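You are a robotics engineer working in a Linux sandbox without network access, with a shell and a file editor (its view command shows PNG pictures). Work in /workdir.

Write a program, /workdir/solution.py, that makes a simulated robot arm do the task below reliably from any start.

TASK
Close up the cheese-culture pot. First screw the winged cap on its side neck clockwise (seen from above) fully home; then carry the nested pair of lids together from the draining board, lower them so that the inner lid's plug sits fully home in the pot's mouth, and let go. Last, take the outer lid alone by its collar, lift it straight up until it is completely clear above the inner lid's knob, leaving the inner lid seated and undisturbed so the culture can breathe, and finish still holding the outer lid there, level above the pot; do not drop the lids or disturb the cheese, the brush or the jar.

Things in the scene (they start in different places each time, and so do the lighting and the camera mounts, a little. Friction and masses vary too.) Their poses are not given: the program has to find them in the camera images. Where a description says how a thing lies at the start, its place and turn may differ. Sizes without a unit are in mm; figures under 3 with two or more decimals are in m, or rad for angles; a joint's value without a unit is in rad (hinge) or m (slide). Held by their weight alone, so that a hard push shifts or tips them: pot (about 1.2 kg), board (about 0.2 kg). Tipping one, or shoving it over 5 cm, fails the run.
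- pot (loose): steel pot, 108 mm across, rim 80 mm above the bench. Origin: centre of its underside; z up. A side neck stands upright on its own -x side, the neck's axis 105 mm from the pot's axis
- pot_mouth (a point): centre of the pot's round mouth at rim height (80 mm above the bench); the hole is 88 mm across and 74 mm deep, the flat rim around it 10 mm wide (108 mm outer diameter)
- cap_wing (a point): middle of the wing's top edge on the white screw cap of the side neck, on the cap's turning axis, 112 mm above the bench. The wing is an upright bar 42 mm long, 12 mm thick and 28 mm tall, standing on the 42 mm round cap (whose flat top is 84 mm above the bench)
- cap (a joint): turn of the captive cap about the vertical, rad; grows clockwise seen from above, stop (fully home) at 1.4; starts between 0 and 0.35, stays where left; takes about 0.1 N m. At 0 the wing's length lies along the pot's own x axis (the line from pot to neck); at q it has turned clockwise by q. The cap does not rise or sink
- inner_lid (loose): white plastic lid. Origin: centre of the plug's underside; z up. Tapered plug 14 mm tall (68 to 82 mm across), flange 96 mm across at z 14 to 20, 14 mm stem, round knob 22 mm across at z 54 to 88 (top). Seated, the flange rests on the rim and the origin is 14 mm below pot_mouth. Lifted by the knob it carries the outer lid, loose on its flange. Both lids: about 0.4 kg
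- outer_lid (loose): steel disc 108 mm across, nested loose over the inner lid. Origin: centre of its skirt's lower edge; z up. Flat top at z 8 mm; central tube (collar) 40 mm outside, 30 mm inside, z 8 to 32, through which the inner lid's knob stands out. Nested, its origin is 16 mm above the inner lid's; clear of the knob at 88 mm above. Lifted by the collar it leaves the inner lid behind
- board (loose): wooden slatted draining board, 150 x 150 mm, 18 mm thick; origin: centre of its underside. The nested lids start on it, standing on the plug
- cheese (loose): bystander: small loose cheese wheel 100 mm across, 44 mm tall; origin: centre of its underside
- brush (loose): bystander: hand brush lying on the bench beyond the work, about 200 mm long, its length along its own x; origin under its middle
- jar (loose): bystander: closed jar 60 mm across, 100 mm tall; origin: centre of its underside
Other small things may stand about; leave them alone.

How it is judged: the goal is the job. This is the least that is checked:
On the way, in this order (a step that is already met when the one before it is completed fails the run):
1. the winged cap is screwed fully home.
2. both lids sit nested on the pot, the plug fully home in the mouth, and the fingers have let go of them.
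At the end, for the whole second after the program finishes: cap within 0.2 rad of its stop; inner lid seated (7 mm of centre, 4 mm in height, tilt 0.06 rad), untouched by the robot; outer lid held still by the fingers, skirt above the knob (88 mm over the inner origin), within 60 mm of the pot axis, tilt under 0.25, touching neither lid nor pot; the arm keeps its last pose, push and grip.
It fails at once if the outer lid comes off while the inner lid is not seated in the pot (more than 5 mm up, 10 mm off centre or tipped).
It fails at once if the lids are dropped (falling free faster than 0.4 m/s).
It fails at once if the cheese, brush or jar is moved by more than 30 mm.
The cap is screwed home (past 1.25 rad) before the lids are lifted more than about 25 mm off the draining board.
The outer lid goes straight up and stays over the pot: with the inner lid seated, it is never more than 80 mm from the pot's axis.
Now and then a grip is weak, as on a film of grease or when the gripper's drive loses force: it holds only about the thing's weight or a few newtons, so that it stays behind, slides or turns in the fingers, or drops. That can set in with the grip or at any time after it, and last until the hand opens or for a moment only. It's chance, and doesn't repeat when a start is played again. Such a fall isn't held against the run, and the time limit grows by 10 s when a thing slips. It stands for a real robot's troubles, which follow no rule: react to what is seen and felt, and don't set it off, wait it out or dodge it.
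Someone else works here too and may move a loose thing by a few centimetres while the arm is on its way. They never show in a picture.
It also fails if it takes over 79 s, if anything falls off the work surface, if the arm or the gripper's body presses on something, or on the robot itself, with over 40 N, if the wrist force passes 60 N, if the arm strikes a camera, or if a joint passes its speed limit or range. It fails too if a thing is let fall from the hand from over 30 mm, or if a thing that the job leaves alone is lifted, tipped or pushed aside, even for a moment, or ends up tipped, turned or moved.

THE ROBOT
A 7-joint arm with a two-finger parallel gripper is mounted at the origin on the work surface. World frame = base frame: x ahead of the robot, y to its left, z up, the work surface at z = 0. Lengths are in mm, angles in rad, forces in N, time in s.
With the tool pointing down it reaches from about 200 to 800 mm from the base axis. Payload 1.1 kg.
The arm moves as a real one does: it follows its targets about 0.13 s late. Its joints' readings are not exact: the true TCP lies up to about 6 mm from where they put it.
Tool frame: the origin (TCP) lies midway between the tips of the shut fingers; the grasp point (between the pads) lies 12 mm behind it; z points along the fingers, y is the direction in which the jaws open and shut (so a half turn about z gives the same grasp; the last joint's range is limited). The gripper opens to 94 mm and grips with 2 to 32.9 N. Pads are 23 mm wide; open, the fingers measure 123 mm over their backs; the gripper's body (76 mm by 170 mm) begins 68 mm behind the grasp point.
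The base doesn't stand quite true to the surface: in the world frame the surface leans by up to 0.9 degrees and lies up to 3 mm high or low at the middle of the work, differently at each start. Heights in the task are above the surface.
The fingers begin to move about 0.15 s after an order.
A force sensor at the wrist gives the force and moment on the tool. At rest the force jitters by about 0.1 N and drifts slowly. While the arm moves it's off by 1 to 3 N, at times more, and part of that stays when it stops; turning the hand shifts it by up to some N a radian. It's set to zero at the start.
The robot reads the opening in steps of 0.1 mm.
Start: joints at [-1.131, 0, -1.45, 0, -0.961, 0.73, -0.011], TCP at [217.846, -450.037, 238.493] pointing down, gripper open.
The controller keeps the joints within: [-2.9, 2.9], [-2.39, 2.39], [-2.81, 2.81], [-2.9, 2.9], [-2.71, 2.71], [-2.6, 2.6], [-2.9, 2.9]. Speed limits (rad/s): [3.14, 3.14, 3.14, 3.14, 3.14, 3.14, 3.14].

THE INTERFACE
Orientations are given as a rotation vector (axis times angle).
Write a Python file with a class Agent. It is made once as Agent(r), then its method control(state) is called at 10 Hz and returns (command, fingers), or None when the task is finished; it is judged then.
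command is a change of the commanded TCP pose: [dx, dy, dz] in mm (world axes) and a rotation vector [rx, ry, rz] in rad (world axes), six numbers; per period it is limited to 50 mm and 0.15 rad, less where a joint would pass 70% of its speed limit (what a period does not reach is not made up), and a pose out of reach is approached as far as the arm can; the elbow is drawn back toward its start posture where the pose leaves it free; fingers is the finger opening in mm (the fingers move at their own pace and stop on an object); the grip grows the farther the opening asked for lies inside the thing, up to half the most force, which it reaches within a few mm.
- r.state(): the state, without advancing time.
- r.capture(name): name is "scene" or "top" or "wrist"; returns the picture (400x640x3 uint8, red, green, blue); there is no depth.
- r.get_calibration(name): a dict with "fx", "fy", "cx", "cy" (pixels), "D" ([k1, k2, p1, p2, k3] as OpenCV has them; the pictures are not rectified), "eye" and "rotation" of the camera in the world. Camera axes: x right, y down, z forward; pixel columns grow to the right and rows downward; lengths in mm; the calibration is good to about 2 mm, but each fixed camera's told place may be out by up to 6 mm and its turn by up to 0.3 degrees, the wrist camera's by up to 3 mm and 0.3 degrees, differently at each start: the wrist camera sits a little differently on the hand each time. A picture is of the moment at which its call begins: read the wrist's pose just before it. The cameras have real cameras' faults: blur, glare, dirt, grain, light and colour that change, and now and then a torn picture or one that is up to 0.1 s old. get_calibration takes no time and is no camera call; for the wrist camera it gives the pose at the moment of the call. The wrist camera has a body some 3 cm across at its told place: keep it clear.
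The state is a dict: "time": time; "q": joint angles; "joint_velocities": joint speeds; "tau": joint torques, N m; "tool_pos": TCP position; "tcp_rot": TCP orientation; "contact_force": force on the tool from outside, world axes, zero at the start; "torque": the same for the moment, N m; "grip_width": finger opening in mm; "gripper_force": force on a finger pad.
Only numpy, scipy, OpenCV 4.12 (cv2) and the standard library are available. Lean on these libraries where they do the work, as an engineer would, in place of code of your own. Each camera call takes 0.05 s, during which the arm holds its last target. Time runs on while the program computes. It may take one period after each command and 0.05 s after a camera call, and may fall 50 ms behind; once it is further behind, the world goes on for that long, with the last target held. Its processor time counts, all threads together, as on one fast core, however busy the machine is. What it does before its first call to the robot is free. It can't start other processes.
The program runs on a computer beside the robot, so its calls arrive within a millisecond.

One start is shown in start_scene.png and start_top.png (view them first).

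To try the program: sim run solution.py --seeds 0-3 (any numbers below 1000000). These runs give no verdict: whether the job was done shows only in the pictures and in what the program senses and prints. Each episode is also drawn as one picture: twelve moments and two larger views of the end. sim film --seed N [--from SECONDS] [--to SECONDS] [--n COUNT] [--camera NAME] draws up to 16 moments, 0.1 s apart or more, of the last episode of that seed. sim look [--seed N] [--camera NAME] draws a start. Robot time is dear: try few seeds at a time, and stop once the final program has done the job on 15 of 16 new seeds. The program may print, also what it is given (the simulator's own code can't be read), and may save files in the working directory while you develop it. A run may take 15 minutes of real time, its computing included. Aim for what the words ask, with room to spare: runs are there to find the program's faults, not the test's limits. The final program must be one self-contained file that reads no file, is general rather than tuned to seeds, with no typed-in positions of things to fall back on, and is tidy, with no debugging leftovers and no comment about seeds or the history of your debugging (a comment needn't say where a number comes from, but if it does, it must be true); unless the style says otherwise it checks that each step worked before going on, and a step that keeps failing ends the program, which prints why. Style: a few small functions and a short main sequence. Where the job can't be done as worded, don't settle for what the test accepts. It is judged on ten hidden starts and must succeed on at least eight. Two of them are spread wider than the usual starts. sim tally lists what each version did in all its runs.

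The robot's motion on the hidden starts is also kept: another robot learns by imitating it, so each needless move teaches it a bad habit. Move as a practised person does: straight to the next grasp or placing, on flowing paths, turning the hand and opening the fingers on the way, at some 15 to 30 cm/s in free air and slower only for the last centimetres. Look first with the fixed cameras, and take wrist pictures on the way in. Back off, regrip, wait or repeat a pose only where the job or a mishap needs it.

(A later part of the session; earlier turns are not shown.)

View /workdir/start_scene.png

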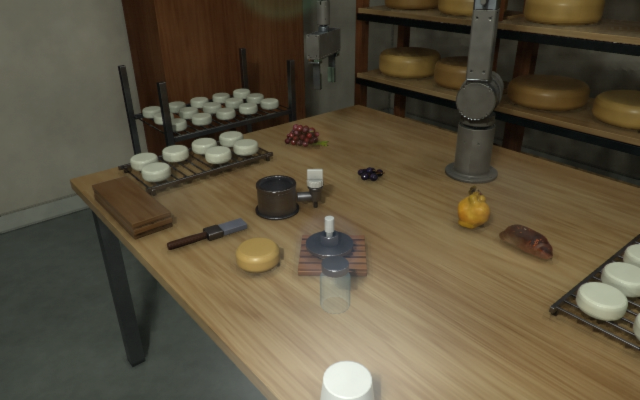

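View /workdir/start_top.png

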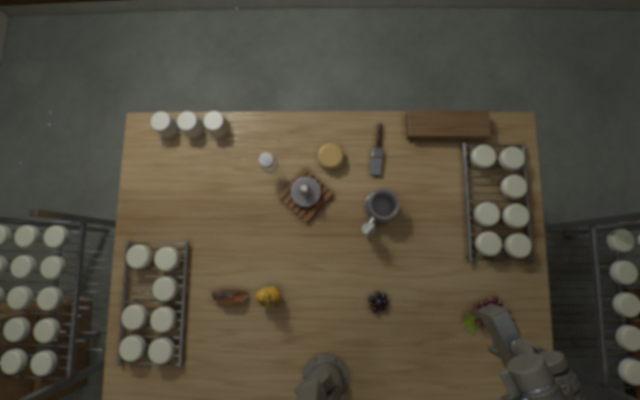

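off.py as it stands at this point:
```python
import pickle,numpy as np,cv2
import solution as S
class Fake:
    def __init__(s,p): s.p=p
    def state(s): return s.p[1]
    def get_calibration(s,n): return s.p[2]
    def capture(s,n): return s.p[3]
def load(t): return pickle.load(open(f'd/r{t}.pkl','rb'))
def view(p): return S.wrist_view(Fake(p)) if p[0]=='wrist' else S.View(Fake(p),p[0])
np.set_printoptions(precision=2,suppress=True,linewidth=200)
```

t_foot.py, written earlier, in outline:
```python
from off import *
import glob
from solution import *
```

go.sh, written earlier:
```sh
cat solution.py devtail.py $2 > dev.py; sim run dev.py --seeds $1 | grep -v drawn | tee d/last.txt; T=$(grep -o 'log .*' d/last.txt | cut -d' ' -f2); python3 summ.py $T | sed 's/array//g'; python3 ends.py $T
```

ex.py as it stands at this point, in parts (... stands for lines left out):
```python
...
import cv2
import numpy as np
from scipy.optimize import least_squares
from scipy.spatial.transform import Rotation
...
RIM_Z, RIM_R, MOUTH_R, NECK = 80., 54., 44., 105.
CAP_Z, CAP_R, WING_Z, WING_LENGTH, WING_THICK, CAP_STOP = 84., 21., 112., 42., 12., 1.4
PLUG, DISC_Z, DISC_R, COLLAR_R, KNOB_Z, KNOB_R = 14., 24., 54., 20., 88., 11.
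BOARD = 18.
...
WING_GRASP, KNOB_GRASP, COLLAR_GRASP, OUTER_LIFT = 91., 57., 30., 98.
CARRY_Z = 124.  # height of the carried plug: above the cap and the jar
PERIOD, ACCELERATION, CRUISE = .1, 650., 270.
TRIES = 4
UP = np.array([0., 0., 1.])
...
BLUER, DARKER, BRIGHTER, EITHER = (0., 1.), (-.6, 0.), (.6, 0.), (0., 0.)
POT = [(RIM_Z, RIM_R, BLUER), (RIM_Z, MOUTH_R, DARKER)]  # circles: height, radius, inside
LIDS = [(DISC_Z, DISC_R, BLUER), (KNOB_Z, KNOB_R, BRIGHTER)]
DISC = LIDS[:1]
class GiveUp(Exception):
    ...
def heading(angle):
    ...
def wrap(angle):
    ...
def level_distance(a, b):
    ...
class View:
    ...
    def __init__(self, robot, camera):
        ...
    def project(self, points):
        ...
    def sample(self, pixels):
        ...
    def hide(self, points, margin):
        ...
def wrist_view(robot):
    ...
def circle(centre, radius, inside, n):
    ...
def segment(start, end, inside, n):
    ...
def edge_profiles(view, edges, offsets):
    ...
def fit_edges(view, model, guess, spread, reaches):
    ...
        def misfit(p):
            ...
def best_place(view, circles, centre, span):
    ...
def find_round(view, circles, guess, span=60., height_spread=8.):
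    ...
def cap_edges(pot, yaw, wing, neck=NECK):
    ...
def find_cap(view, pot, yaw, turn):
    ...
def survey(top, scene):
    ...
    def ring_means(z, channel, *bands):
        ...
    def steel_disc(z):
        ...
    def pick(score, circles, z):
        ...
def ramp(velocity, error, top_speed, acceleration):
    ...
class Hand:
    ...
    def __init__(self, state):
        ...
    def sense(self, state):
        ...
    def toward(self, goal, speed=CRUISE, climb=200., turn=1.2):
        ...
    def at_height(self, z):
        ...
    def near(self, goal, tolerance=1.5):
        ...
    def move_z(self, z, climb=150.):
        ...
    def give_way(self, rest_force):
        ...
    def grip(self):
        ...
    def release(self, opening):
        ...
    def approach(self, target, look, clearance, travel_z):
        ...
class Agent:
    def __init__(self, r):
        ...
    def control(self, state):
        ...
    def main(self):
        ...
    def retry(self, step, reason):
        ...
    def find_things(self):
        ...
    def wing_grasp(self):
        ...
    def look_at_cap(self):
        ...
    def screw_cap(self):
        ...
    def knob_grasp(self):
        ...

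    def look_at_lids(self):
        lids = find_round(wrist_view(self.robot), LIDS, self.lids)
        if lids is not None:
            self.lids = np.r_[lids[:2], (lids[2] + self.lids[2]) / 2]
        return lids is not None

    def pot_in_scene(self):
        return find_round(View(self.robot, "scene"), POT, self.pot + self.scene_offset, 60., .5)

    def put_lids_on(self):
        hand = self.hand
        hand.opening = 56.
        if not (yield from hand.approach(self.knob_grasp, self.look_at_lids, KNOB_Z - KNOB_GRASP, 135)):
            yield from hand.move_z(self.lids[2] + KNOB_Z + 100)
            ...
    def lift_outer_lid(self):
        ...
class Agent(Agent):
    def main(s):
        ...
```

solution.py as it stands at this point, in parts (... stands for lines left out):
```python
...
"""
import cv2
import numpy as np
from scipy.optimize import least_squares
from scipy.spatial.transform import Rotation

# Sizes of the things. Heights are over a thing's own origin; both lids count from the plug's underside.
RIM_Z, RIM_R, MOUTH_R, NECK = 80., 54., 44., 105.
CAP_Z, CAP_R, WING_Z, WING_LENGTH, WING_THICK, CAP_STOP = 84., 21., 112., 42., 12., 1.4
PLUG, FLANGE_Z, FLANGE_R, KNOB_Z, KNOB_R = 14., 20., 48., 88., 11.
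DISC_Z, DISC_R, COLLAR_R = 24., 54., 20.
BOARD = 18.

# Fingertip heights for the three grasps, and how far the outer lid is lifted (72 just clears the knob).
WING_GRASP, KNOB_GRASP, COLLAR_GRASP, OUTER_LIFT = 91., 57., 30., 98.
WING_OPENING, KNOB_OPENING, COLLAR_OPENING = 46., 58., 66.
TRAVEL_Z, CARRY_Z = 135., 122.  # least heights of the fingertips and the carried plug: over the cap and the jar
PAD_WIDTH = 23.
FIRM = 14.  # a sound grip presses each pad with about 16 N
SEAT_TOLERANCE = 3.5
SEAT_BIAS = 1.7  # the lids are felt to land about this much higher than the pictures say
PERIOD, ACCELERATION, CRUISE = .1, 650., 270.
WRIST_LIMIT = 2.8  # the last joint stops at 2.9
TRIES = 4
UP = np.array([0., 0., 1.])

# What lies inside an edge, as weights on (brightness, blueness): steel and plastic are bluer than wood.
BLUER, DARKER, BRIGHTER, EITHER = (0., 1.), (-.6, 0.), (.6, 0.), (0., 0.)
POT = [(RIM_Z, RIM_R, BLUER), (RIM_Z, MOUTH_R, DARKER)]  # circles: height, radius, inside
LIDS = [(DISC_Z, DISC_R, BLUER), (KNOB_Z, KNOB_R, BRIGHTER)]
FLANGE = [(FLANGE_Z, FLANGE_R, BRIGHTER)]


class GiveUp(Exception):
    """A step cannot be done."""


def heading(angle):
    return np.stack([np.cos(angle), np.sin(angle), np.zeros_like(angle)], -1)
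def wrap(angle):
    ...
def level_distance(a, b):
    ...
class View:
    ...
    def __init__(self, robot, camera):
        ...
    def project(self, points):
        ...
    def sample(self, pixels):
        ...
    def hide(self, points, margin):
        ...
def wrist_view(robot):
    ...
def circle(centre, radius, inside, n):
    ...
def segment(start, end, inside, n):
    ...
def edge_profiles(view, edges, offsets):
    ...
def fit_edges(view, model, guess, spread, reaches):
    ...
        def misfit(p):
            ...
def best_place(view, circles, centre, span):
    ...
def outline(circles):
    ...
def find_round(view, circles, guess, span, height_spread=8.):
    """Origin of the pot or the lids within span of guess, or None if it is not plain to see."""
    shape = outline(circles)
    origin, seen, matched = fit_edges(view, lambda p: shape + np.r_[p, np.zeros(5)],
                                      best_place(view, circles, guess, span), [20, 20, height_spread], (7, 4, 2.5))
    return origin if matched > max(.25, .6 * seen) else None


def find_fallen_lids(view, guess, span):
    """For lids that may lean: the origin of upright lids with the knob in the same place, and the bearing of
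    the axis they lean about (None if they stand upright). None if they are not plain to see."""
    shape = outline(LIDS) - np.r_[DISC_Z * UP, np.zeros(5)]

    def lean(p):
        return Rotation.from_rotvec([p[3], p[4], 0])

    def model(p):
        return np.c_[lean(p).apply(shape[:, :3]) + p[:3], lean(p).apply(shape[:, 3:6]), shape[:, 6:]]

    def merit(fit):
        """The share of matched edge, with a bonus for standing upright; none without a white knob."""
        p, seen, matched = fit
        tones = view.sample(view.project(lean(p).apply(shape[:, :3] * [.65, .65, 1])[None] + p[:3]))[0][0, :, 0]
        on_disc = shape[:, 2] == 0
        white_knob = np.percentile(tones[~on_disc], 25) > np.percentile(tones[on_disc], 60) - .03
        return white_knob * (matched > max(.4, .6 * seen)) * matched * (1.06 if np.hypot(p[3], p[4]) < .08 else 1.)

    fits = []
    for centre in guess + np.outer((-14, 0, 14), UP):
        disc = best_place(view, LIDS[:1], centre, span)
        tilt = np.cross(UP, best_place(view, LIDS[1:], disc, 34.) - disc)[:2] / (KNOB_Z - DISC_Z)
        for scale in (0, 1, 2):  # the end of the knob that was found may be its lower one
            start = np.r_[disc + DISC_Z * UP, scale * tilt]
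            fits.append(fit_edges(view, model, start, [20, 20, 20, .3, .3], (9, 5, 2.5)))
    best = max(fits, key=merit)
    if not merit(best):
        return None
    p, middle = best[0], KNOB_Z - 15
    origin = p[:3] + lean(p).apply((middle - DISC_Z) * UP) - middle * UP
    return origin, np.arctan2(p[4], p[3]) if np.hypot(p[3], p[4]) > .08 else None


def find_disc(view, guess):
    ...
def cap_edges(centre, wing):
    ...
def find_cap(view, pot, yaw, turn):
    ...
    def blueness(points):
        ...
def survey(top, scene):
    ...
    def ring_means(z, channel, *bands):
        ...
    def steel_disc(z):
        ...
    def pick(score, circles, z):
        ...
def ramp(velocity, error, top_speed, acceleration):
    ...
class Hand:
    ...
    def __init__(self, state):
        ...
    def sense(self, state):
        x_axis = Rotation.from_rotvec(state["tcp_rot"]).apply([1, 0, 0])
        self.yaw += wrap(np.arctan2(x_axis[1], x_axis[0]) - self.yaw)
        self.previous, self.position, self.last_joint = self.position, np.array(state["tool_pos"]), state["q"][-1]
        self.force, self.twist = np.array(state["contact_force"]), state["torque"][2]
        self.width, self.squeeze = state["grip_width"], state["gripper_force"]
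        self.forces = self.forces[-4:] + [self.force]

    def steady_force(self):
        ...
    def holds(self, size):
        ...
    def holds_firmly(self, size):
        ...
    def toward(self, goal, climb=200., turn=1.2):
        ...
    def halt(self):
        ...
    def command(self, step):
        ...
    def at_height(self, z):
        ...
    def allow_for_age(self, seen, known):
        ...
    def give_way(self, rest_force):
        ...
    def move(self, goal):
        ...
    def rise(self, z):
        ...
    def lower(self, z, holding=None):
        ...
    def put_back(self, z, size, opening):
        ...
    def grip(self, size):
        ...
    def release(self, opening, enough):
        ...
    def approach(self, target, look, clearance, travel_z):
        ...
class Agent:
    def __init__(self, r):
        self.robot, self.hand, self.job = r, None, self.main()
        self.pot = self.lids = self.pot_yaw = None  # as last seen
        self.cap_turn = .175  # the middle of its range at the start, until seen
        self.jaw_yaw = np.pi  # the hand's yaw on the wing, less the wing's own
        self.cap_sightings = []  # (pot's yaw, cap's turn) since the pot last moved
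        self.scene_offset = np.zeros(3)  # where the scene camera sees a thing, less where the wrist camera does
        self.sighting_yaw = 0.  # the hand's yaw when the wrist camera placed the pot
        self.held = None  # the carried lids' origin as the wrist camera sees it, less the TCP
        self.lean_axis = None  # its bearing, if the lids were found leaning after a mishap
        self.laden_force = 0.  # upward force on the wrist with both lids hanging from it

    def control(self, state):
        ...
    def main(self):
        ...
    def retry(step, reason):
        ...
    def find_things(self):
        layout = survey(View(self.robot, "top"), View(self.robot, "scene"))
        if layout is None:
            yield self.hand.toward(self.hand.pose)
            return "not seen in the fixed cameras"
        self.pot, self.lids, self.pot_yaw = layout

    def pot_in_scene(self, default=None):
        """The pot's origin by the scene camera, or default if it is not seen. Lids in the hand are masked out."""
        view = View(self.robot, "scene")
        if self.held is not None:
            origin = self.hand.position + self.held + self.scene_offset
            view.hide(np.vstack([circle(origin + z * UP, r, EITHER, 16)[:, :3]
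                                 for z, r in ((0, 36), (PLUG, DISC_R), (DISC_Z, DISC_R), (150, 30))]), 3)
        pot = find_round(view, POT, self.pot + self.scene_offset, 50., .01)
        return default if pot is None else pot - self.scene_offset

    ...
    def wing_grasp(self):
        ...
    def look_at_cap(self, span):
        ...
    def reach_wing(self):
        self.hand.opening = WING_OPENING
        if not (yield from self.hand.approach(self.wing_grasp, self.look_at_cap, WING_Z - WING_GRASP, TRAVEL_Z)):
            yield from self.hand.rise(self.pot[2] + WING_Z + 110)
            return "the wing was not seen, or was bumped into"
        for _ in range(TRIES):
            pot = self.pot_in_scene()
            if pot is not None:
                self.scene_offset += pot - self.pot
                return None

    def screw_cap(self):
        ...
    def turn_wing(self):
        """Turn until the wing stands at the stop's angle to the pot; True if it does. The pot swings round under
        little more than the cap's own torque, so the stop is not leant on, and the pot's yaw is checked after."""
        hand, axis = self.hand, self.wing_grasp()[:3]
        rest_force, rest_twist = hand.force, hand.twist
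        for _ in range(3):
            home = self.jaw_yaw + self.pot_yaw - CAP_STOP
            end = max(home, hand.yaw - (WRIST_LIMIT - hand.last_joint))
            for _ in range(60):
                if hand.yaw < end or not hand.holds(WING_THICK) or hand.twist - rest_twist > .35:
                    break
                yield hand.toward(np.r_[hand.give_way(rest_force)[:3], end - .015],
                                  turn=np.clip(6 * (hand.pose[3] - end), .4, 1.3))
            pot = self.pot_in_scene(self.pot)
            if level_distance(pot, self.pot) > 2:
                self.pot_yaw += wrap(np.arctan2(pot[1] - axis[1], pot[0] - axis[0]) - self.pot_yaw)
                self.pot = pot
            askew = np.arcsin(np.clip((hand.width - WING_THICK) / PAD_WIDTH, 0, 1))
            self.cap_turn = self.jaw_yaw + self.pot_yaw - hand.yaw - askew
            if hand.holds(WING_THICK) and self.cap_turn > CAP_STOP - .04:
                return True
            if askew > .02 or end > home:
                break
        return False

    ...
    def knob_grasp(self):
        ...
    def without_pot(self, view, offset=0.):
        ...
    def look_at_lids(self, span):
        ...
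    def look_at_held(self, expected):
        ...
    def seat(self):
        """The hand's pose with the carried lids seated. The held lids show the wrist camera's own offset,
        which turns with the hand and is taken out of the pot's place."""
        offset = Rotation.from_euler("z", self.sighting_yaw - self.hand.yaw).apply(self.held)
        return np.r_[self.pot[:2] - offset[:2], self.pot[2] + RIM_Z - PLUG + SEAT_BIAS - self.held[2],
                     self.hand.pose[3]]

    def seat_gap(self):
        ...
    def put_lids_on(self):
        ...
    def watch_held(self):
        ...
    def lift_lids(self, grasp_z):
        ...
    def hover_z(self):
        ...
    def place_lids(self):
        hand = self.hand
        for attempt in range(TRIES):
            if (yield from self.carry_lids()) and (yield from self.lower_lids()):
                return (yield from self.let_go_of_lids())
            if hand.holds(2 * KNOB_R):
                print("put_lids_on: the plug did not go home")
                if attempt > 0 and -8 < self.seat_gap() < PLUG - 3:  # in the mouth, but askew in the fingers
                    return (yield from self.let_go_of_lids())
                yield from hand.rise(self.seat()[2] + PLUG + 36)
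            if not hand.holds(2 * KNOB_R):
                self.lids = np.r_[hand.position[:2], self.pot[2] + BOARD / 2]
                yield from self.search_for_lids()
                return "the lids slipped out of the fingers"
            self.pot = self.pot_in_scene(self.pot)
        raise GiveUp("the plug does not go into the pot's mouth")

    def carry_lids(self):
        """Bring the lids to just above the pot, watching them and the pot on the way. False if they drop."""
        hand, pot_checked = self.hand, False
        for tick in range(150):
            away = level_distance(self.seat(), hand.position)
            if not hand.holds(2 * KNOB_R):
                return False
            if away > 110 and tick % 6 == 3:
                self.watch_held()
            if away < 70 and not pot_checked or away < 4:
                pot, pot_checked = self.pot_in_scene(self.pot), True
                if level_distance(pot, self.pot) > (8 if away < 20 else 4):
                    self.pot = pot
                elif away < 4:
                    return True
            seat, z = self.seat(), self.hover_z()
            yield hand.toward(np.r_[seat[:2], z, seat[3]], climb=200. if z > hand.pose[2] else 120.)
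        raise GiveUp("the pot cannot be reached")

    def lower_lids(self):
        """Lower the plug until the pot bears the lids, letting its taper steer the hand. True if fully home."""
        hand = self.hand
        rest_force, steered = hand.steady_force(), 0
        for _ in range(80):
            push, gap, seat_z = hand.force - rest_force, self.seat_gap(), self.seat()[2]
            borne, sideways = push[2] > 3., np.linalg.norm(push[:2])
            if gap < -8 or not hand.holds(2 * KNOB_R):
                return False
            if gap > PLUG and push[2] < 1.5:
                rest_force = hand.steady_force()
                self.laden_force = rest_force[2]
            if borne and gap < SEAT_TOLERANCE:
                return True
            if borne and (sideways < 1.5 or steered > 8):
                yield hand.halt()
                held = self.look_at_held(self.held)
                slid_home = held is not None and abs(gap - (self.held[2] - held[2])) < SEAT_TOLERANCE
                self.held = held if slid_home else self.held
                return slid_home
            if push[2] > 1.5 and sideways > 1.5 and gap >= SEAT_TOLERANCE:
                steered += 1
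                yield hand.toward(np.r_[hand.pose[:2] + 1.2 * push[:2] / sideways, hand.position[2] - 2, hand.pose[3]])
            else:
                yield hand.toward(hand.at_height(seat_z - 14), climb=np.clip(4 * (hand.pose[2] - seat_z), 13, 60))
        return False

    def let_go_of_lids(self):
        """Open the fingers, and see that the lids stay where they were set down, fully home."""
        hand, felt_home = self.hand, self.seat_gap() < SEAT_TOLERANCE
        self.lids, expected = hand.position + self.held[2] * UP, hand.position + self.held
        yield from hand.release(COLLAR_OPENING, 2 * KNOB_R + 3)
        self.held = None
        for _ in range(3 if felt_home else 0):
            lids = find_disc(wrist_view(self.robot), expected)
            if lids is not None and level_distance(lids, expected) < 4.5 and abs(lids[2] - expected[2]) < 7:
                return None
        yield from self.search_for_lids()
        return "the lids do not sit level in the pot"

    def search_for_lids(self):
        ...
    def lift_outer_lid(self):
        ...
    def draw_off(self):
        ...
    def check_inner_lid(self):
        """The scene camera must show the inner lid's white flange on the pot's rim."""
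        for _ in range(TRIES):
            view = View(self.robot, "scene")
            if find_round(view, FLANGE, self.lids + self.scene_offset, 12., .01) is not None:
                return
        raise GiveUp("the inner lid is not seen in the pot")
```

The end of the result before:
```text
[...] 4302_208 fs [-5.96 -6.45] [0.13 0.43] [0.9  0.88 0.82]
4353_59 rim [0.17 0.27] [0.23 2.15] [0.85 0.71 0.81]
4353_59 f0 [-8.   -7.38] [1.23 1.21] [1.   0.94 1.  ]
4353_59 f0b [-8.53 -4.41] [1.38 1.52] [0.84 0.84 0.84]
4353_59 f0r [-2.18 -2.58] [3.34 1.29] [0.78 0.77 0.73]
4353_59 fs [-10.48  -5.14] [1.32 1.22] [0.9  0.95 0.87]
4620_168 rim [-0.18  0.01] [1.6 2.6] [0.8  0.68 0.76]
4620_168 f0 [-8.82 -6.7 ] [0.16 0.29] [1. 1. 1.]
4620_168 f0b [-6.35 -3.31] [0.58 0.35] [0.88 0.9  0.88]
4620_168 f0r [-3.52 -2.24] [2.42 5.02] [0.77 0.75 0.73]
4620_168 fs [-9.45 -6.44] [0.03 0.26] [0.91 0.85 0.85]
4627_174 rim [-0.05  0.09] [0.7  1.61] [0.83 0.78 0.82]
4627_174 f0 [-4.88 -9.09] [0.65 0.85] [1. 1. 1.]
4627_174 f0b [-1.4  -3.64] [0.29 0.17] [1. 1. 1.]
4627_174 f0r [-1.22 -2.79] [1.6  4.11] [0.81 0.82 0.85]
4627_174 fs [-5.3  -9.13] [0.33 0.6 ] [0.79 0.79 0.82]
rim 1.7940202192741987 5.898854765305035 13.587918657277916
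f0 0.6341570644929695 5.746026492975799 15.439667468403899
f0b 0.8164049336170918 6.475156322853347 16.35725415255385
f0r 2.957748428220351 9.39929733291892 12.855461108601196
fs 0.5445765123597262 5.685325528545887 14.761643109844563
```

```bash
cd /workdir && cat > t_foot2.py <<'E'
from off import *
import glob
from solution import *
from t_foot import shape_for
print()
for f in sorted(glob.glob('d/r*.pkl')):
    t=f[3:-4]; L,P=load(t); cur=''; items=[]
    for e in L:
        if e[0]=='tick': cur=e[4]
        elif e[0]=='fit' and P[e[1]][0]=='scene' and cur!='' and len(e[3])>100: items.append((e[1],cur,e[2][0]))
    k,_,ref=items[0]; v=view(P[k])
    x,s,m=fit_edges(v,lambda p:shape_for(v,ref,(p[0],p[1],(-.3,1)),0,None)+np.r_[ref,np.zeros(5)],[4,60],[10,10],(7,4,2.5)); print(t,x,m)
    if t in('4227_40','4183_52','4302_208','4006_243'):
        im=cv2.resize(P[k][3],None,fx=6,fy=6,interpolation=cv2.INTER_CUBIC); c=(v.project(ref+40*UP)*6).astype(int)
        for p in v.project(shape_for(v,ref,(x[0],x[1],(-.3,1)),0,BLUER)[:,:3]+ref): cv2.circle(im,tuple((p*6+2.5).astype(int)),1,(255,0,0),-1)
        globals().setdefault('ims',[]).append(im[c[1]-200:c[1]+200,c[0]-200:c[0]+200,::-1])
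cv2.imwrite('d/w.png',np.hstack(ims))
E
python3 t_foot2.py | tail -11
```

View /workdir/d/w.png

```text

4006_243 [ 3.81 57.75] 0.76
4183_52 [ 5.31 58.23] 0.82
4205_39 [ 5.15 57.66] 1.0
4227_40 [ 4.48 58.68] 1.0
4244_98 [ 1.46 55.09] 0.9
4278_9 [ 6.64 60.3 ] 0.92
4302_208 [ 2.9  58.38] 1.0
4353_59 [ 1.54 53.5 ] 0.86
4620_168 [ 1.55 53.82] 0.88
4627_174 [ 4.58 58.29] 1.0
```

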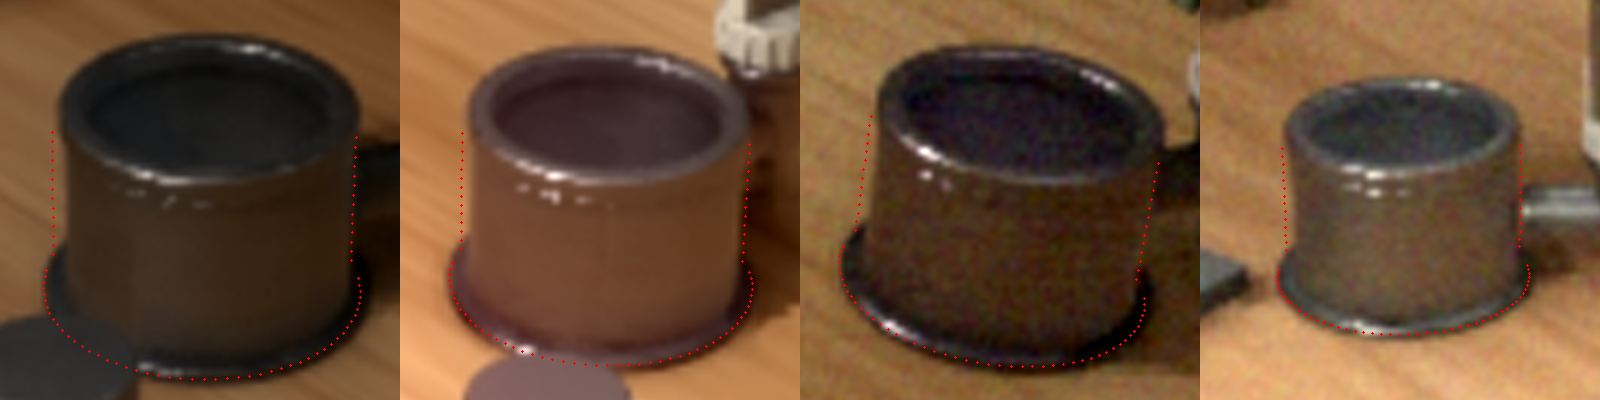

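```bash
cd /workdir && cp solution.py sol_v11.py && cat > e.py <<'E'
exec(open('ed.py').read())
rep('''RIM_Z, RIM_R, MOUTH_R, NECK = 80., 54., 44., 105.''','''RIM_Z, RIM_R, MOUTH_R, FOOT_Z, FOOT_R, NECK = 80., 54., 44., 4., 58., 105.''')
rep('''FLANGE = [(FLANGE_Z, FLANGE_R, BRIGHTER)]
''','''FLANGE = [(FLANGE_Z, FLANGE_R, BRIGHTER)]
FOOT = [(FOOT_Z, FOOT_R, (-.3, 1.))]
''')
rep('''def find_fallen_lids(''','''def find_foot(view, guess, span):
    """Origin of the pot in a side view, from the near half of its foot, which lids above it do not hide."""
    shape = outline(FOOT)
    shape = shape[shape[:, :2] @ (view.eye - guess)[:2] > -10 * level_distance(view.eye, guess)]
    fits = [fit_edges(view, lambda p: shape + np.r_[p, np.zeros(5)], start, [20, 20, .01], (5, 3, 2.5))
            for start in (guess, best_place(view, FOOT + POT, guess, span), best_place(view, FOOT, guess, span))]
    origin, _, matched = fits[int(np.argmax([fit[2] * weight for fit, weight in zip(fits, (1.1, 1., .95))]))]
    return origin if matched > .55 else None


def find_fallen_lids(''')
rep('''pot = find_round(view, POT, self.pot + self.scene_offset, 50., .01)''','''pot = find_foot(view, self.pot + self.scene_offset, 56.)''')
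save()
E
python3 e.py; cat > t_foot3.py <<'E'
from off import *
import glob,time
from solution import *
rng=np.random.default_rng(0); E=[]; T=[]
for f in sorted(glob.glob('d/r*.pkl')):
    t=f[3:-4]; L,P=load(t); cur=''; items=[]
    for e in L:
        if e[0]=='tick': cur=e[4]
        elif e[0]=='fit' and P[e[1]][0]=='scene' and cur!='' and len(e[3])>100 and 'search' not in cur: items.append((e[1],cur,e[2][0]))
    ref=find_foot(view(P[items[1][0]]),items[1][2],56.); out=[]
    for k,cur,o in items[2:3 if t=='4006_243' else 5]:
        v=view(P[k]); og=np.array(P[k][1]['tool_pos'])-57*UP
        v.hide(np.vstack([circle(og+z*UP,r,EITHER,16)[:,:3] for z,r in((0,36),(PLUG,DISC_R),(DISC_Z,DISC_R),(150,30))]),3)
        for d in (0,10,15,20,25,30,35,40,45,50):
            t0=time.process_time(); x=find_foot(v,ref+d*heading(np.array(rng.uniform(0,7))),56.); T.append(time.process_time()-t0)
            out.append(-1 if x is None else round(float(level_distance(x,ref)),1))
    print(t,ref-items[1][2],out)
print(np.mean(T))
E
python3 t_foot3.py
```

```text
4006_243 [-1.54  0.33  0.  ] [0.1, 0.1, 0.1, 0.1, 0.3, 0.1, 129.0, 0.1, 129.1, 0.2]
4183_52 [-1.04 -1.3   0.  ] [0.2, 0.4, 0.5, 0.4, 0.3, 0.3, 0.3, 128.2, 0.3, 0.4, 0.0, 0.1, 0.2, 0.3, 0.3, 0.4, 0.1, 0.1, 0.2, 0.1]
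4205_39 [-2.05 -1.45 -0.  ] [0.9, 1.0, 1.0, 1.4, 1.2, 1.7, 1.4, 1.4, 1.4, 1.0, 1.1, 1.2, 1.3, 1.2, 1.1, 1.4, 1.4, 1.9, 1.8, 2.0]
4227_40 [-0.1   0.48  0.  ] [0.7, 0.7, 0.6, 0.4, 0.6, 0.6, 0.4, 0.6, 0.7, 0.5, 0.3, 0.4, 0.4, 0.6, 0.6, 0.6, 0.3, 0.4, 0.3, 0.4, 0.4, 0.3, 0.5, 0.4, 0.8, 0.4, 0.4, 0.4, 0.4, 0.4]
4244_98 [-0.76  2.59  0.  ] [0.4, 0.3, 0.3, 0.5, 0.2, 0.0, 0.1, 0.5, 0.4, 1.5, 0.4, 0.1, 0.2, 0.2, 0.0, 0.8, 0.5, 1.2, 1.3, 0.2]
4278_9 [-2.58  0.65  0.  ] [0.4, 0.3, 0.2, 0.2, 0.2, 0.6, 0.5, 1.1, 0.4, 0.7, 0.3, 0.3, 0.2, 0.2, 0.4, 0.6, 0.9, 0.2, 1.1, 0.3]
4302_208 [0.22 1.92 0.  ] [0.3, 0.2, 0.3, 0.6, 0.7, 0.6, 0.3, 0.4, 0.3, 0.5, 0.3, 0.2, 0.3, 0.3, 0.2, 0.8, 0.3, 0.9, 0.1, 0.2]
4353_59 [-2.18  2.1  -0.  ] [1.2, 1.3, 1.5, 1.1, 1.3, 1.6, 2.1, 1.8, 1.1, 1.4, 1.7, 1.5, 1.4, 1.4, 1.6, 1.7, 1.8, 1.5, 1.7, 1.8]
4620_168 [-2.99  1.58  0.  ] [0.3, 0.4, 0.3, 0.3, 0.3, 0.4, 0.2, 0.6, 0.8, 0.3, 0.0, 0.3, 0.1, 0.1, 0.4, 0.3, 0.5, 0.8, 1.0, 0.1]
4627_174 [ 0.18 -1.06  0.  ] [0.3, 0.4, 0.4, 0.4, 0.3, 0.3, 0.4, 0.7, 1.1, 0.5, 0.6, 0.7, 0.8, 0.6, 0.7, 0.7, 0.6, 2.3, 0.5, 0.5]
0.018981780195000006
```

```bash
cd /workdir && cat > e.py <<'E'
exec(open('ed.py').read())
between('''            for start in (guess, best_place(view, FOOT + POT''','''def find_fallen_lids''','''            for start in (guess, best_place(view, FOOT + POT, guess, span))]
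    origin, _, matched = fits[int(fits[1][2] > 1.1 * fits[0][2])]
    return origin if matched > .55 and level_distance(origin, guess) < span + 8 else None


''')
save()
E
python3 e.py; python3 t_foot3.py
```

```text
4006_243 [-1.54  0.33  0.  ] [0.1, 0.1, 0.1, 0.1, 0.3, 0.1, 0.1, 0.1, 0.1, 0.2]
4183_52 [-1.04 -1.3   0.  ] [0.2, 0.4, 0.5, 0.4, 0.3, 0.3, 0.3, 0.3, 0.3, 0.4, 0.0, 0.1, 0.2, 0.3, 0.3, 0.4, 0.1, 0.1, 0.2, 0.1]
4205_39 [-2.05 -1.45 -0.  ] [0.9, 1.0, 1.0, 1.4, 1.2, 1.7, 1.4, 1.4, 1.4, 1.0, 1.1, 1.2, 1.3, 1.2, 1.1, 1.4, 1.4, 1.9, 1.8, 2.0]
4227_40 [-0.1   0.48  0.  ] [0.7, 0.7, 0.6, 0.4, 0.6, 0.6, 0.4, 0.6, 0.7, 0.5, 0.3, 0.4, 0.4, 0.6, 0.6, 0.6, 0.3, 0.4, 0.3, 0.4, 0.4, 0.3, 0.5, 0.4, 0.8, 0.4, 0.4, 0.4, 0.4, 0.4]
4244_98 [-0.76  2.59  0.  ] [0.4, 0.3, 0.3, 0.5, 0.2, 0.0, 0.1, 0.5, 0.4, 1.5, 0.4, 0.1, 0.2, 0.2, 0.0, 0.8, 0.5, 1.2, 1.3, 0.2]
4278_9 [-2.58  0.65  0.  ] [0.4, 0.3, 0.2, 0.2, 0.2, 0.6, 0.5, 1.1, 0.4, 0.7, 0.3, 0.3, 0.2, 0.2, 0.4, 0.6, 0.9, 0.2, 1.1, 0.3]
4302_208 [0.22 1.92 0.  ] [0.3, 0.2, 0.3, 0.6, 0.7, 0.6, 0.3, 0.4, 0.3, 0.5, 0.3, 0.2, 0.3, 0.3, 0.2, 0.8, 0.3, 0.9, 0.1, 0.2]
4353_59 [-2.18  2.1  -0.  ] [1.2, 1.3, 1.5, 1.1, 1.3, 1.6, 2.1, 1.8, 1.1, 1.4, 1.7, 1.5, 1.4, 1.4, 1.6, 1.7, 1.8, 1.5, 1.7, 1.8]
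4620_168 [-2.99  1.58  0.  ] [0.3, 0.4, 0.3, 0.3, 0.3, 0.4, 0.2, 0.6, 0.8, 0.3, 0.0, 0.3, 0.1, 0.1, 0.4, 0.3, 0.5, 0.8, 1.0, 0.1]
4627_174 [ 0.18 -1.06  0.  ] [0.3, 0.4, 0.4, 0.4, 0.3, 0.3, 0.4, 0.7, 1.1, 0.5, 0.6, 0.7, 0.8, 0.6, 0.7, 0.7, 0.6, 2.3, 0.5, 0.5]
0.01369713642
```

```bash
cd /workdir && cat > e.py <<'E'
exec(open('ed.py').read())
rep('''self.force, self.twist = np.array(state["contact_force"]), state["torque"][2]''','''self.force, self.moment = np.array(state["contact_force"]), np.array(state["torque"])''')
rep('''rest_force, rest_twist = hand.force, hand.twist''','''rest_force, rest_twist = hand.force, hand.moment[2]''')
rep('''hand.twist - rest_twist''','''hand.moment[2] - rest_twist''')
rep('''        self.sighting_yaw = 0.  #''','''        self.scene_error = 15.  # of the pot's place in the scene camera, until that offset is measured
        self.sighting_yaw = 0.  #''')
between('''    def pot_in_scene(''','''        view = View(self.robot, "scene")''','''    def pot_in_scene(self):
        """The pot's origin by the scene camera, or None if it is not seen. Lids in the hand are masked out."""
''')
rep('''        return default if pot is None else pot - self.scene_offset
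''','''        return None if pot is None else pot - self.scene_offset

    def pot_has_moved(self, margin):
        """If the scene camera shows that the pot has moved, take its new place."""
        pot = self.pot_in_scene()
        moved = pot is not None and level_distance(pot, self.pot) > self.scene_error + margin
        self.pot = pot if moved else self.pot
        return moved
''')
rep('''                self.scene_offset += pot - self.pot
''','''                self.scene_offset, self.scene_error = self.scene_offset + pot - self.pot, 2.5
''')
between('''            pot = self.pot_in_scene(self.pot)
            if level_distance(pot, self.pot) > 2''','''            askew =''','''            if self.pot_has_moved(0.):
                self.pot_yaw += wrap(np.arctan2(self.pot[1] - axis[1], self.pot[0] - axis[0]) - self.pot_yaw)
''')
rep('''hand.rise(self.seat()[2] + PLUG + 36)''','''hand.rise(self.seat()[2] + PLUG + 16)''')
rep('''            self.pot = self.pot_in_scene(self.pot)
        raise''','''        raise''')
between('''                pot, pot_checked = self.pot_in_scene''','''            seat, z =''','''                pot_checked = True
                if not self.pot_has_moved(3. if self.placings == 0 else 10.) and away < 4:
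                    return True
''')
between('''    def lower_lids(self):''','''    def let_go_of_lids''','''    def lower_lids(self):
        """Lower the plug until the pot bears the lids. True if it is fully home."""
        hand = self.hand
        rest_force, rest_moment = hand.steady_force(), hand.moment
        for _ in range(80):
            push, gap, seat_z = hand.force - rest_force, self.seat_gap(), self.seat()[2]
            if gap < -8 or not hand.holds(2 * KNOB_R):
                return False
            if gap > PLUG and push[2] < 1.5:
                rest_force, rest_moment = hand.steady_force(), hand.moment
                self.laden_force = rest_force[2]
            if push[2] > 3.:
                return gap < SEAT_TOLERANCE or (yield from self.stopped_short(gap, push, hand.moment - rest_moment))
            yield hand.toward(hand.at_height(seat_z - 14), climb=np.clip(4 * (hand.pose[2] - seat_z), 13, 60))
        return False

    def stopped_short(self, gap, push, moment):
        """The lids met the pot gap too high. True if they are home and have only slid down in the fingers.
        Otherwise the plug is on the mouth's edge: the moment says on which side, the taper says by how much."""
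        yield self.hand.halt()
        held = self.look_at_held(self.held)
        if held is not None and abs(gap - (self.held[2] - held[2])) < SEAT_TOLERANCE < self.held[2] - held[2]:
            self.held = held
            return True
        side = np.cross(UP, moment) - SENSOR_HEIGHT * push * [1, 1, 0]
        self.aim_offset -= side / np.linalg.norm(side) * (3 + min(gap, PLUG) / 2)
        return False

''')
rep('''        offset = Rotation.from_euler("z", self.sighting_yaw - self.hand.yaw).apply(self.held)
''','''        offset = Rotation.from_euler("z", self.sighting_yaw - self.hand.yaw).apply(self.held) - self.aim_offset
''')
rep('''self.pot_has_moved(3. if self.placings == 0 else 10.)''','''self.pot_has_moved(3.)''')
rep('''        self.lean_axis = None  #''','''        self.aim_offset = np.zeros(3)  # where the pot's mouth was felt to be, less where it was seen
        self.lean_axis = None  #''')
rep('''PERIOD, ACCELERATION,''','''SENSOR_HEIGHT = .22  # of the wrist's force sensor above the plug, m
PERIOD, ACCELERATION,''')
rep('''if attempt > 0 and -8''','''if attempt > 1 and -8''')
save()
E
python3 e.py
cat > inj.py <<'E'

_C=Agent
_seat=_A.seat
_ERR={4227:(7,0),4244:(0,-7),4627:(-9,9),4183:(-5,-3)}
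def seat(s):
    return _seat(s)+np.r_[_ERR.get(int(abs(_PICS[0][2]['eye'][0]*10)),(0,0)),0,0]
_A.seat=seat
_ss=_A.stopped_short
def ss(s,gap,push,m):
    o=yield from _ss(s,gap,push,m); print('short',gap,push,m,s.aim_offset,o); return o
_A.stopped_short=ss
E
bash go.sh 4-6 inj.py
```

```text
seed 4: ran (20.25 s)
  peaks (forces smoothed over 0.04 s; joint_speed as a share of its limit): {'wrist_N': 8.12, 'joint_speed': 0.42}
  printed:
    short 3.6951267391614806 [-1.5176391   4.14334561  3.63414968] [0.7623467  0.33377004 0.00789978] [-3.59258983e-03  4.84756204e+00  0.00000000e+00] False
    put_lids_on: the plug did not go home
    Done.
    log 4244_98
seed 5: ran (20.65 s)
  peaks (forces smoothed over 0.04 s; joint_speed as a share of its limit): {'wrist_N': 20.15, 'joint_speed': 0.42}
  printed:
    short 13.225201981521366 [-4.52135514 -1.56588216 21.6804747 ] [-0.25069814  0.60053845  0.0038914 ] [-9.35147377 -2.22531708  0.        ] False
    put_lids_on: the plug did not go home
    Done.
    log 4227_40
seed 6: ran (21.85 s)
  peaks (forces smoothed over 0.04 s; joint_speed as a share of its limit): {'wrist_N': 11.62, 'joint_speed': 0.42}
  printed:
    short 14.253803110700204 [-0.98961147 -0.39382752  5.21876007] [-0.19387071 -0.07079895 -0.0320119 ] [-9.37354727  3.48376399  0.        ] False
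    put_lids_on: the plug did not go home
    short 13.749823361594451 [-0.3169954   0.32668264 16.20463748] [ 0.15268521  0.5463889  -0.01334849] [0.36241834 1.83305069 0.        ] False
    put_lids_on: the plug did not go home
    short 12.201383540739755 [-0.75527349 -2.49704984 13.47164899] [-0.31831529  0.45322825  0.05429082] [ 7.45219418 -3.87288212  0.        ] False
    put_lids_on: the plug did not go home
    Done.
    log 4627_174
3 run
4244_98 T 18.9 caps [-0.567, -0.568, -0.585] Fcap 8.4 Fseat 5.1 Fcol 2.5
   potz [1.4 1.0 1.5 1.3] lidz [-56.7 -56.9 -58.0] heldz [-60.2 -60.2 -58.7 -58.7 -60.2 -60.6] xy [0.8 1.3]
   scene [([ 597.3, -251.9]), ([ 597.1, -252.1]), ([ 597.6, -252.5]), ([ 597.7, -252.6]), ([ 597.8, -252.6]), ([ 597.9, -252.6]), ([ 597.7, -252.8]), ([ 597.7, -252.8]), ([ 598.0, -253.1]), ([ 598.1, -253.0]), ([ 598.1, -253.1]), ([ 598.2, -253.1]), ([ 603.5, -252.4])]
4227_40 T 19.3 caps [-0.279, -0.281, -0.28] Fcap 3.2 Fseat 18.5 Fcol 2.3
   potz [ 1.1  1.2  1.2 -0.7] lidz [-57.4 -58.6 -57.5 -57.6] heldz [-61.8 -62.1 -60.9 -61.2] xy [0.3 1.8]
   scene [([440.2, 209.6]), ([440.3, 209.8]), ([442.5, 207.6]), ([442.7, 207.6]), ([442.4, 207.9]), ([442.4, 207.9]), ([442.1, 207.3]), ([442.1, 207.3]), ([442.1, 207.2]), ([442.0, 207.4]), ([442.6, 207.7]), ([442.6, 207.7]), ([445.6, 208.2])]
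4627_174 T 20.5 caps [-0.162, -0.171, -0.172] Fcap 3.2 Fseat 12.5 Fcol 2.3
   potz [4.9 4.7 4.2] lidz [-56.2 -57.0 -57.7] heldz [-62.0 -62.0 -61.6 -61.3] xy [-0.4  2.0]
   scene [([ 655.0, -203.7]), ([ 655.0, -203.7]), ([ 655.3, -204.1]), ([ 655.3, -204.1]), ([ 655.5, -204.4]), ([ 655.5, -204.4]), ([ 655.4, -204.6]), ([ 655.4, -204.6]), ([ 655.4, -204.6]), ([ 655.4, -204.6]), ([ 655.4, -204.4]), ([ 655.4, -204.4]), ([ 655.6, -204.5]), ([ 655.6, -204.5]), ([ 655.5, -204.6]), ([ 655.5, -204.6]), ([ 655.4, -204.6]), ([ 655.4, -204.6]), ([ 655.4, -204.4]), ([ 655.5, -204.3]), ([ 660.7, -192.6])]
```

```bash
cd /workdir && cat > sh2.py <<'E'
import sys
from off import *
L,P=load(sys.argv[1])
for e in L:
    if e[0]=='tick' and any(k in e[4] for k in ('place','let_go')):
        st=e[1]; print('%.2f'%st['time'],e[2][:3].round(1),np.round(st['tool_pos'],1),np.round(st['contact_force'],1),np.round(st['torque'],2),st['grip_width'],e[4].split('/')[-1])
E
python3 sh2.py 4627_174 | sed -n 14,100p
```

View /workdir/d/o.png

```text
11.00 [ 636.  -180.9  187.5] [ 624.5 -135.9  192.4] [ 0.5 -0.5 -2.9] [-0.07 -0.04  0.  ] 21.539 carry_lids
11.15 [ 638.7 -192.5  184.3] [ 631.  -163.8  191.5] [ 1.1  0.3 -3.7] [ 0.01 -0.02  0.  ] 21.539 carry_lids
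11.25 [ 640.3 -199.3  177.1] [ 634.5 -177.1  190.5] [ 0.2 -0.4 -3.6] [-0.03 -0.01 -0.  ] 21.539 carry_lids
11.35 [ 640.8 -201.4  168.9] [ 638.4 -189.7  187. ] [ 0.5 -0.5 -3.1] [-0.1  -0.04 -0.01] 21.539 carry_lids
11.45 [ 640.8 -201.4  162.9] [ 639.6 -197.7  179.8] [ 0.2 -0.6 -3.9] [-0.1  -0.02 -0.01] 21.539 lower_lids
11.60 [ 640.8 -201.4  156.9] [ 642.5 -202.3  173.3] [ 0.3 -0.6 -3.1] [-0.05 -0.04 -0.01] 21.539 lower_lids
11.70 [ 640.8 -201.4  150.9] [ 643.1 -202.5  168.7] [ 0.8 -0.3 -3.1] [-0.05 -0.04 -0.01] 21.539 lower_lids
11.80 [ 640.8 -201.4  144.9] [ 642.  -202.2  161.2] [ 0.3 -0.4 -3.3] [-0.01  0.   -0.01] 21.539 lower_lids
11.90 [ 640.8 -201.4  140.2] [ 641.3 -202.   153.9] [-0.2 -0.4 -3.4] [-0.02  0.    0.01] 21.539 lower_lids
12.00 [ 640.8 -201.4  147.4] [ 641.1 -201.9  147.4] [-0.7 -0.8  1.9] [-0.22 -0.07 -0.02] 21.539 stopped_short
12.10 [ 640.8 -201.4  153.9] [ 642.4 -202.4  146.2] [-0.5 -1.4  6.3] [-0.11  0.39  0.03] 21.658 move
12.25 [ 640.8 -201.4  161. ] [ 642.2 -202.3  146.3] [ 1.2 -1.9  6.6] [-0.12 -0.02  0.  ] 21.658 move
12.35 [ 640.8 -201.4  163.2] [ 640.4 -201.7  147.6] [ 0.3 -1.5 -3.8] [-0.19 -0.01 -0.01] 21.539 move
12.45 [ 640.8 -201.4  163.2] [ 639.1 -201.3  152. ] [-0.1 -0.1 -3.8] [-0.03  0.02 -0.  ] 21.539 move
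12.55 [ 640.8 -201.4  163.2] [ 640.3 -201.6  156.5] [ 0.5 -0.4 -3.5] [-0.05 -0.04 -0.01] 21.539 move
12.65 [ 634.7 -199.1  164.1] [ 640.5 -201.7  159.4] [ 0.1 -0.5 -3.6] [-0.01 -0.02  0.  ] 21.539 carry_lids
12.80 [ 631.4 -197.9  163.9] [ 640.4 -201.6  162.7] [-0.3 -0.3 -5. ] [-0.03 -0.02  0.01] 21.539 carry_lids
12.90 [ 631.4 -197.9  162.6] [ 638.6 -201.1  167.8] [ 0.3 -0.  -3.3] [-0.02 -0.06  0.01] 21.539 carry_lids
13.00 [ 631.4 -197.9  156.6] [ 634.4 -199.7  168.5] [-0.5 -0.3 -3.5] [0.01 0.05 0.01] 21.539 lower_lids
13.15 [ 631.4 -197.9  150.6] [ 632.1 -199.   164.9] [ 0.5  0.1 -3.6] [-0.01 -0.   -0.  ] 21.539 lower_lids
13.25 [ 631.4 -197.9  144.6] [ 631.3 -198.7  161. ] [ 0.2 -0.5 -4.1] [-0.03 -0.03  0.01] 21.539 lower_lids
13.35 [ 631.4 -197.9  140. ] [ 630.3 -198.4  156.1] [-0.2 -0.5 -3.9] [-0.    0.04  0.  ] 21.539 lower_lids
13.45 [ 631.4 -197.9  137.3] [ 631.2 -198.7  151.1] [ 0.2 -0.5 -3.7] [-0.03 -0.05 -0.01] 21.539 lower_lids
13.55 [ 631.4 -197.9  146.9] [ 632.4 -199.1  146.9] [-0.1 -0.2 12.5] [ 0.13  0.5  -0.02] 21.658 stopped_short
13.65 [ 631.4 -197.9  153.4] [ 632.6 -199.2  146.8] [-2.3 -0.7 11.7] [ 0.04  0.92 -0.02] 21.658 move
13.80 [ 631.4 -197.9  160.7] [ 631.9 -198.9  147.1] [0.1 0.4 3.6] [ 0.15  0.23 -0.03] 21.658 move
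13.90 [ 631.4 -197.9  163.2] [ 630.4 -198.4  148.7] [ 0.  -0.3 -4.1] [ 0.01 -0.01 -0.01] 21.539 move
14.00 [ 631.4 -197.9  163.2] [ 629.8 -198.2  154.1] [-0.4  0.1 -4.2] [-0.01  0.02  0.  ] 21.539 move
14.10 [ 637.8 -199.   164.2] [ 631.1 -198.6  158.7] [-0.1 -0.2 -3.4] [-0.02 -0.03 -0.  ] 21.539 carry_lids
14.25 [ 641.2 -199.5  164.2] [ 631.2 -198.7  161.3] [-0.3 -0.2 -5.1] [ 0.01  0.07 -0.  ] 21.539 carry_lids
14.35 [ 641.2 -199.5  161.5] [ 635.  -199.9  167.5] [ 0.3 -0.3 -2.8] [-0.02 -0.05  0.  ] 21.539 carry_lids
14.45 [ 641.2 -199.5  155.5] [ 639.5 -201.4  168.4] [ 0.2  0.2 -3.3] [-0.05 -0.08  0.  ] 21.539 lower_lids
14.60 [ 641.2 -199.5  149.5] [ 640.6 -201.7  164.1] [-0.2 -0.1 -3.9] [-0.    0.02 -0.01] 21.539 lower_lids
14.70 [ 641.2 -199.5  143.5] [ 642.6 -202.4  162.1] [ 1.  -0.7 -2.9] [-0.04 -0.07 -0.  ] 21.539 lower_lids
14.80 [ 641.2 -199.5  139.4] [ 642.8 -202.3  155.6] [ 0.  -0.6 -3.4] [-0.07 -0.    0.  ] 21.539 lower_lids
14.90 [ 641.2 -199.5  136.9] [ 641.7 -200.9  147.4] [-0.3  0.  -3.8] [-0.02  0.01 -0.  ] 21.539 lower_lids
15.00 [ 641.2 -199.5  145.4] [ 643.1 -201.8  145.4] [-0.7 -2.6 10. ] [-0.34  0.46  0.05] 21.777 stopped_short
15.10 [ 641.2 -199.5  151.9] [ 643.9 -202.4  144.8] [-0.4 -2.6  9. ] [-0.37  0.41  0.06] 21.777 move
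15.25 [ 641.2 -199.5  159.9] [ 643.4 -202.2  145.1] [ 2.  -1.4  6. ] [-0.14 -0.13  0.01] 21.777 move
15.35 [ 641.2 -199.5  163.2] [ 641.1 -201.4  146.4] [ 0.4 -0.9 -4. ] [-0.15 -0.08  0.  ] 21.658 move
15.45 [ 641.2 -199.5  163.2] [ 638.8 -200.6  150.8] [-0.7 -0.2 -4.2] [0.01 0.07 0.  ] 21.658 move
15.55 [ 641.2 -199.5  163.2] [ 640.4 -200.4  156.1] [ 0.2 -0.1 -3.9] [-0.   -0.05  0.  ] 21.658 move
15.65 [ 646.2 -203.6  163.4] [ 640.8 -200.3  159.6] [ 0.1  0.1 -3.5] [-0.02 -0.03 -0.01] 21.658 carry_lids
15.80 [ 648.3 -205.3  163.2] [ 641.1 -200.4  162.6] [-0.1 -0.2 -5.2] [-0.    0.05  0.  ] 21.658 carry_lids
15.90 [ 648.3 -205.3  160.9] [ 644.5 -201.5  168.4] [ 0.2 -0.1 -3.7] [-0.02 -0.03  0.  ] 21.658 carry_lids
16.00 [ 648.3 -205.3  154.9] [ 648.5 -202.7  168.9] [ 0.5 -0.8 -3.1] [-0.06 -0.08  0.  ] 21.658 lower_lids
16.15 [ 648.3 -205.3  148.9] [ 649.4 -202.3  164.2] [-0.4 -0.1 -3.6] [-0.03  0.01 -0.  ] 21.658 lower_lids
16.25 [ 648.3 -205.3  142.9] [ 651.4 -203.1  161.9] [ 0.7 -0.1 -2.9] [ 0.03 -0.1   0.01] 21.658 lower_lids
16.35 [ 648.3 -205.3  139. ] [ 651.  -204.3  155.1] [ 0.  -0.2 -3.4] [-0.03 -0.02 -0.  ] 21.658 lower_lids
16.45 [ 648.3 -205.3  136.7] [ 649.3 -204.9  146.9] [ 0.3 -0.2 -3.7] [-0.03 -0.01  0.  ] 21.658 lower_lids
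16.55 [ 648.3 -205.3  135.3] [ 648.6 -205.5  141.3] [ 0.3 -1.2 -3.1] [-0.26  0.01  0.01] 21.658 lower_lids
16.65 [ 648.3 -205.3  134. ] [ 648.9 -206.2  138.8] [ 0.5 -2.5 -2.2] [-0.45  0.03  0.  ] 21.658 lower_lids
16.75 [ 648.3 -205.3  132.7] [ 648.9 -206.5  137.5] [ 0.1 -3.1 -1.8] [-0.56  0.06  0.01] 21.658 lower_lids
16.85 [ 648.3 -205.3  131.4] [ 648.9 -206.5  136. ] [ 0.3 -2.2 -1.7] [-0.46  0.01  0.  ] 21.658 lower_lids
16.95 [ 648.3 -205.3  130.1] [ 648.7 -206.4  134.3] [ 0.3 -2.4 -1.7] [-0.46 -0.03 -0.01] 21.658 lower_lids
17.05 [ 648.3 -205.3  130.1] [ 648.6 -206.3  133.5] [-0.8 -0.7  1.8] [-0.21  0.05  0.01] 21.539 release
17.15 [ 648.3 -205.3  130.1] [ 648.7 -206.3  133.1] [-1.6 -1.   5.1] [-0.3   0.23  0.02] 21.539 release
```

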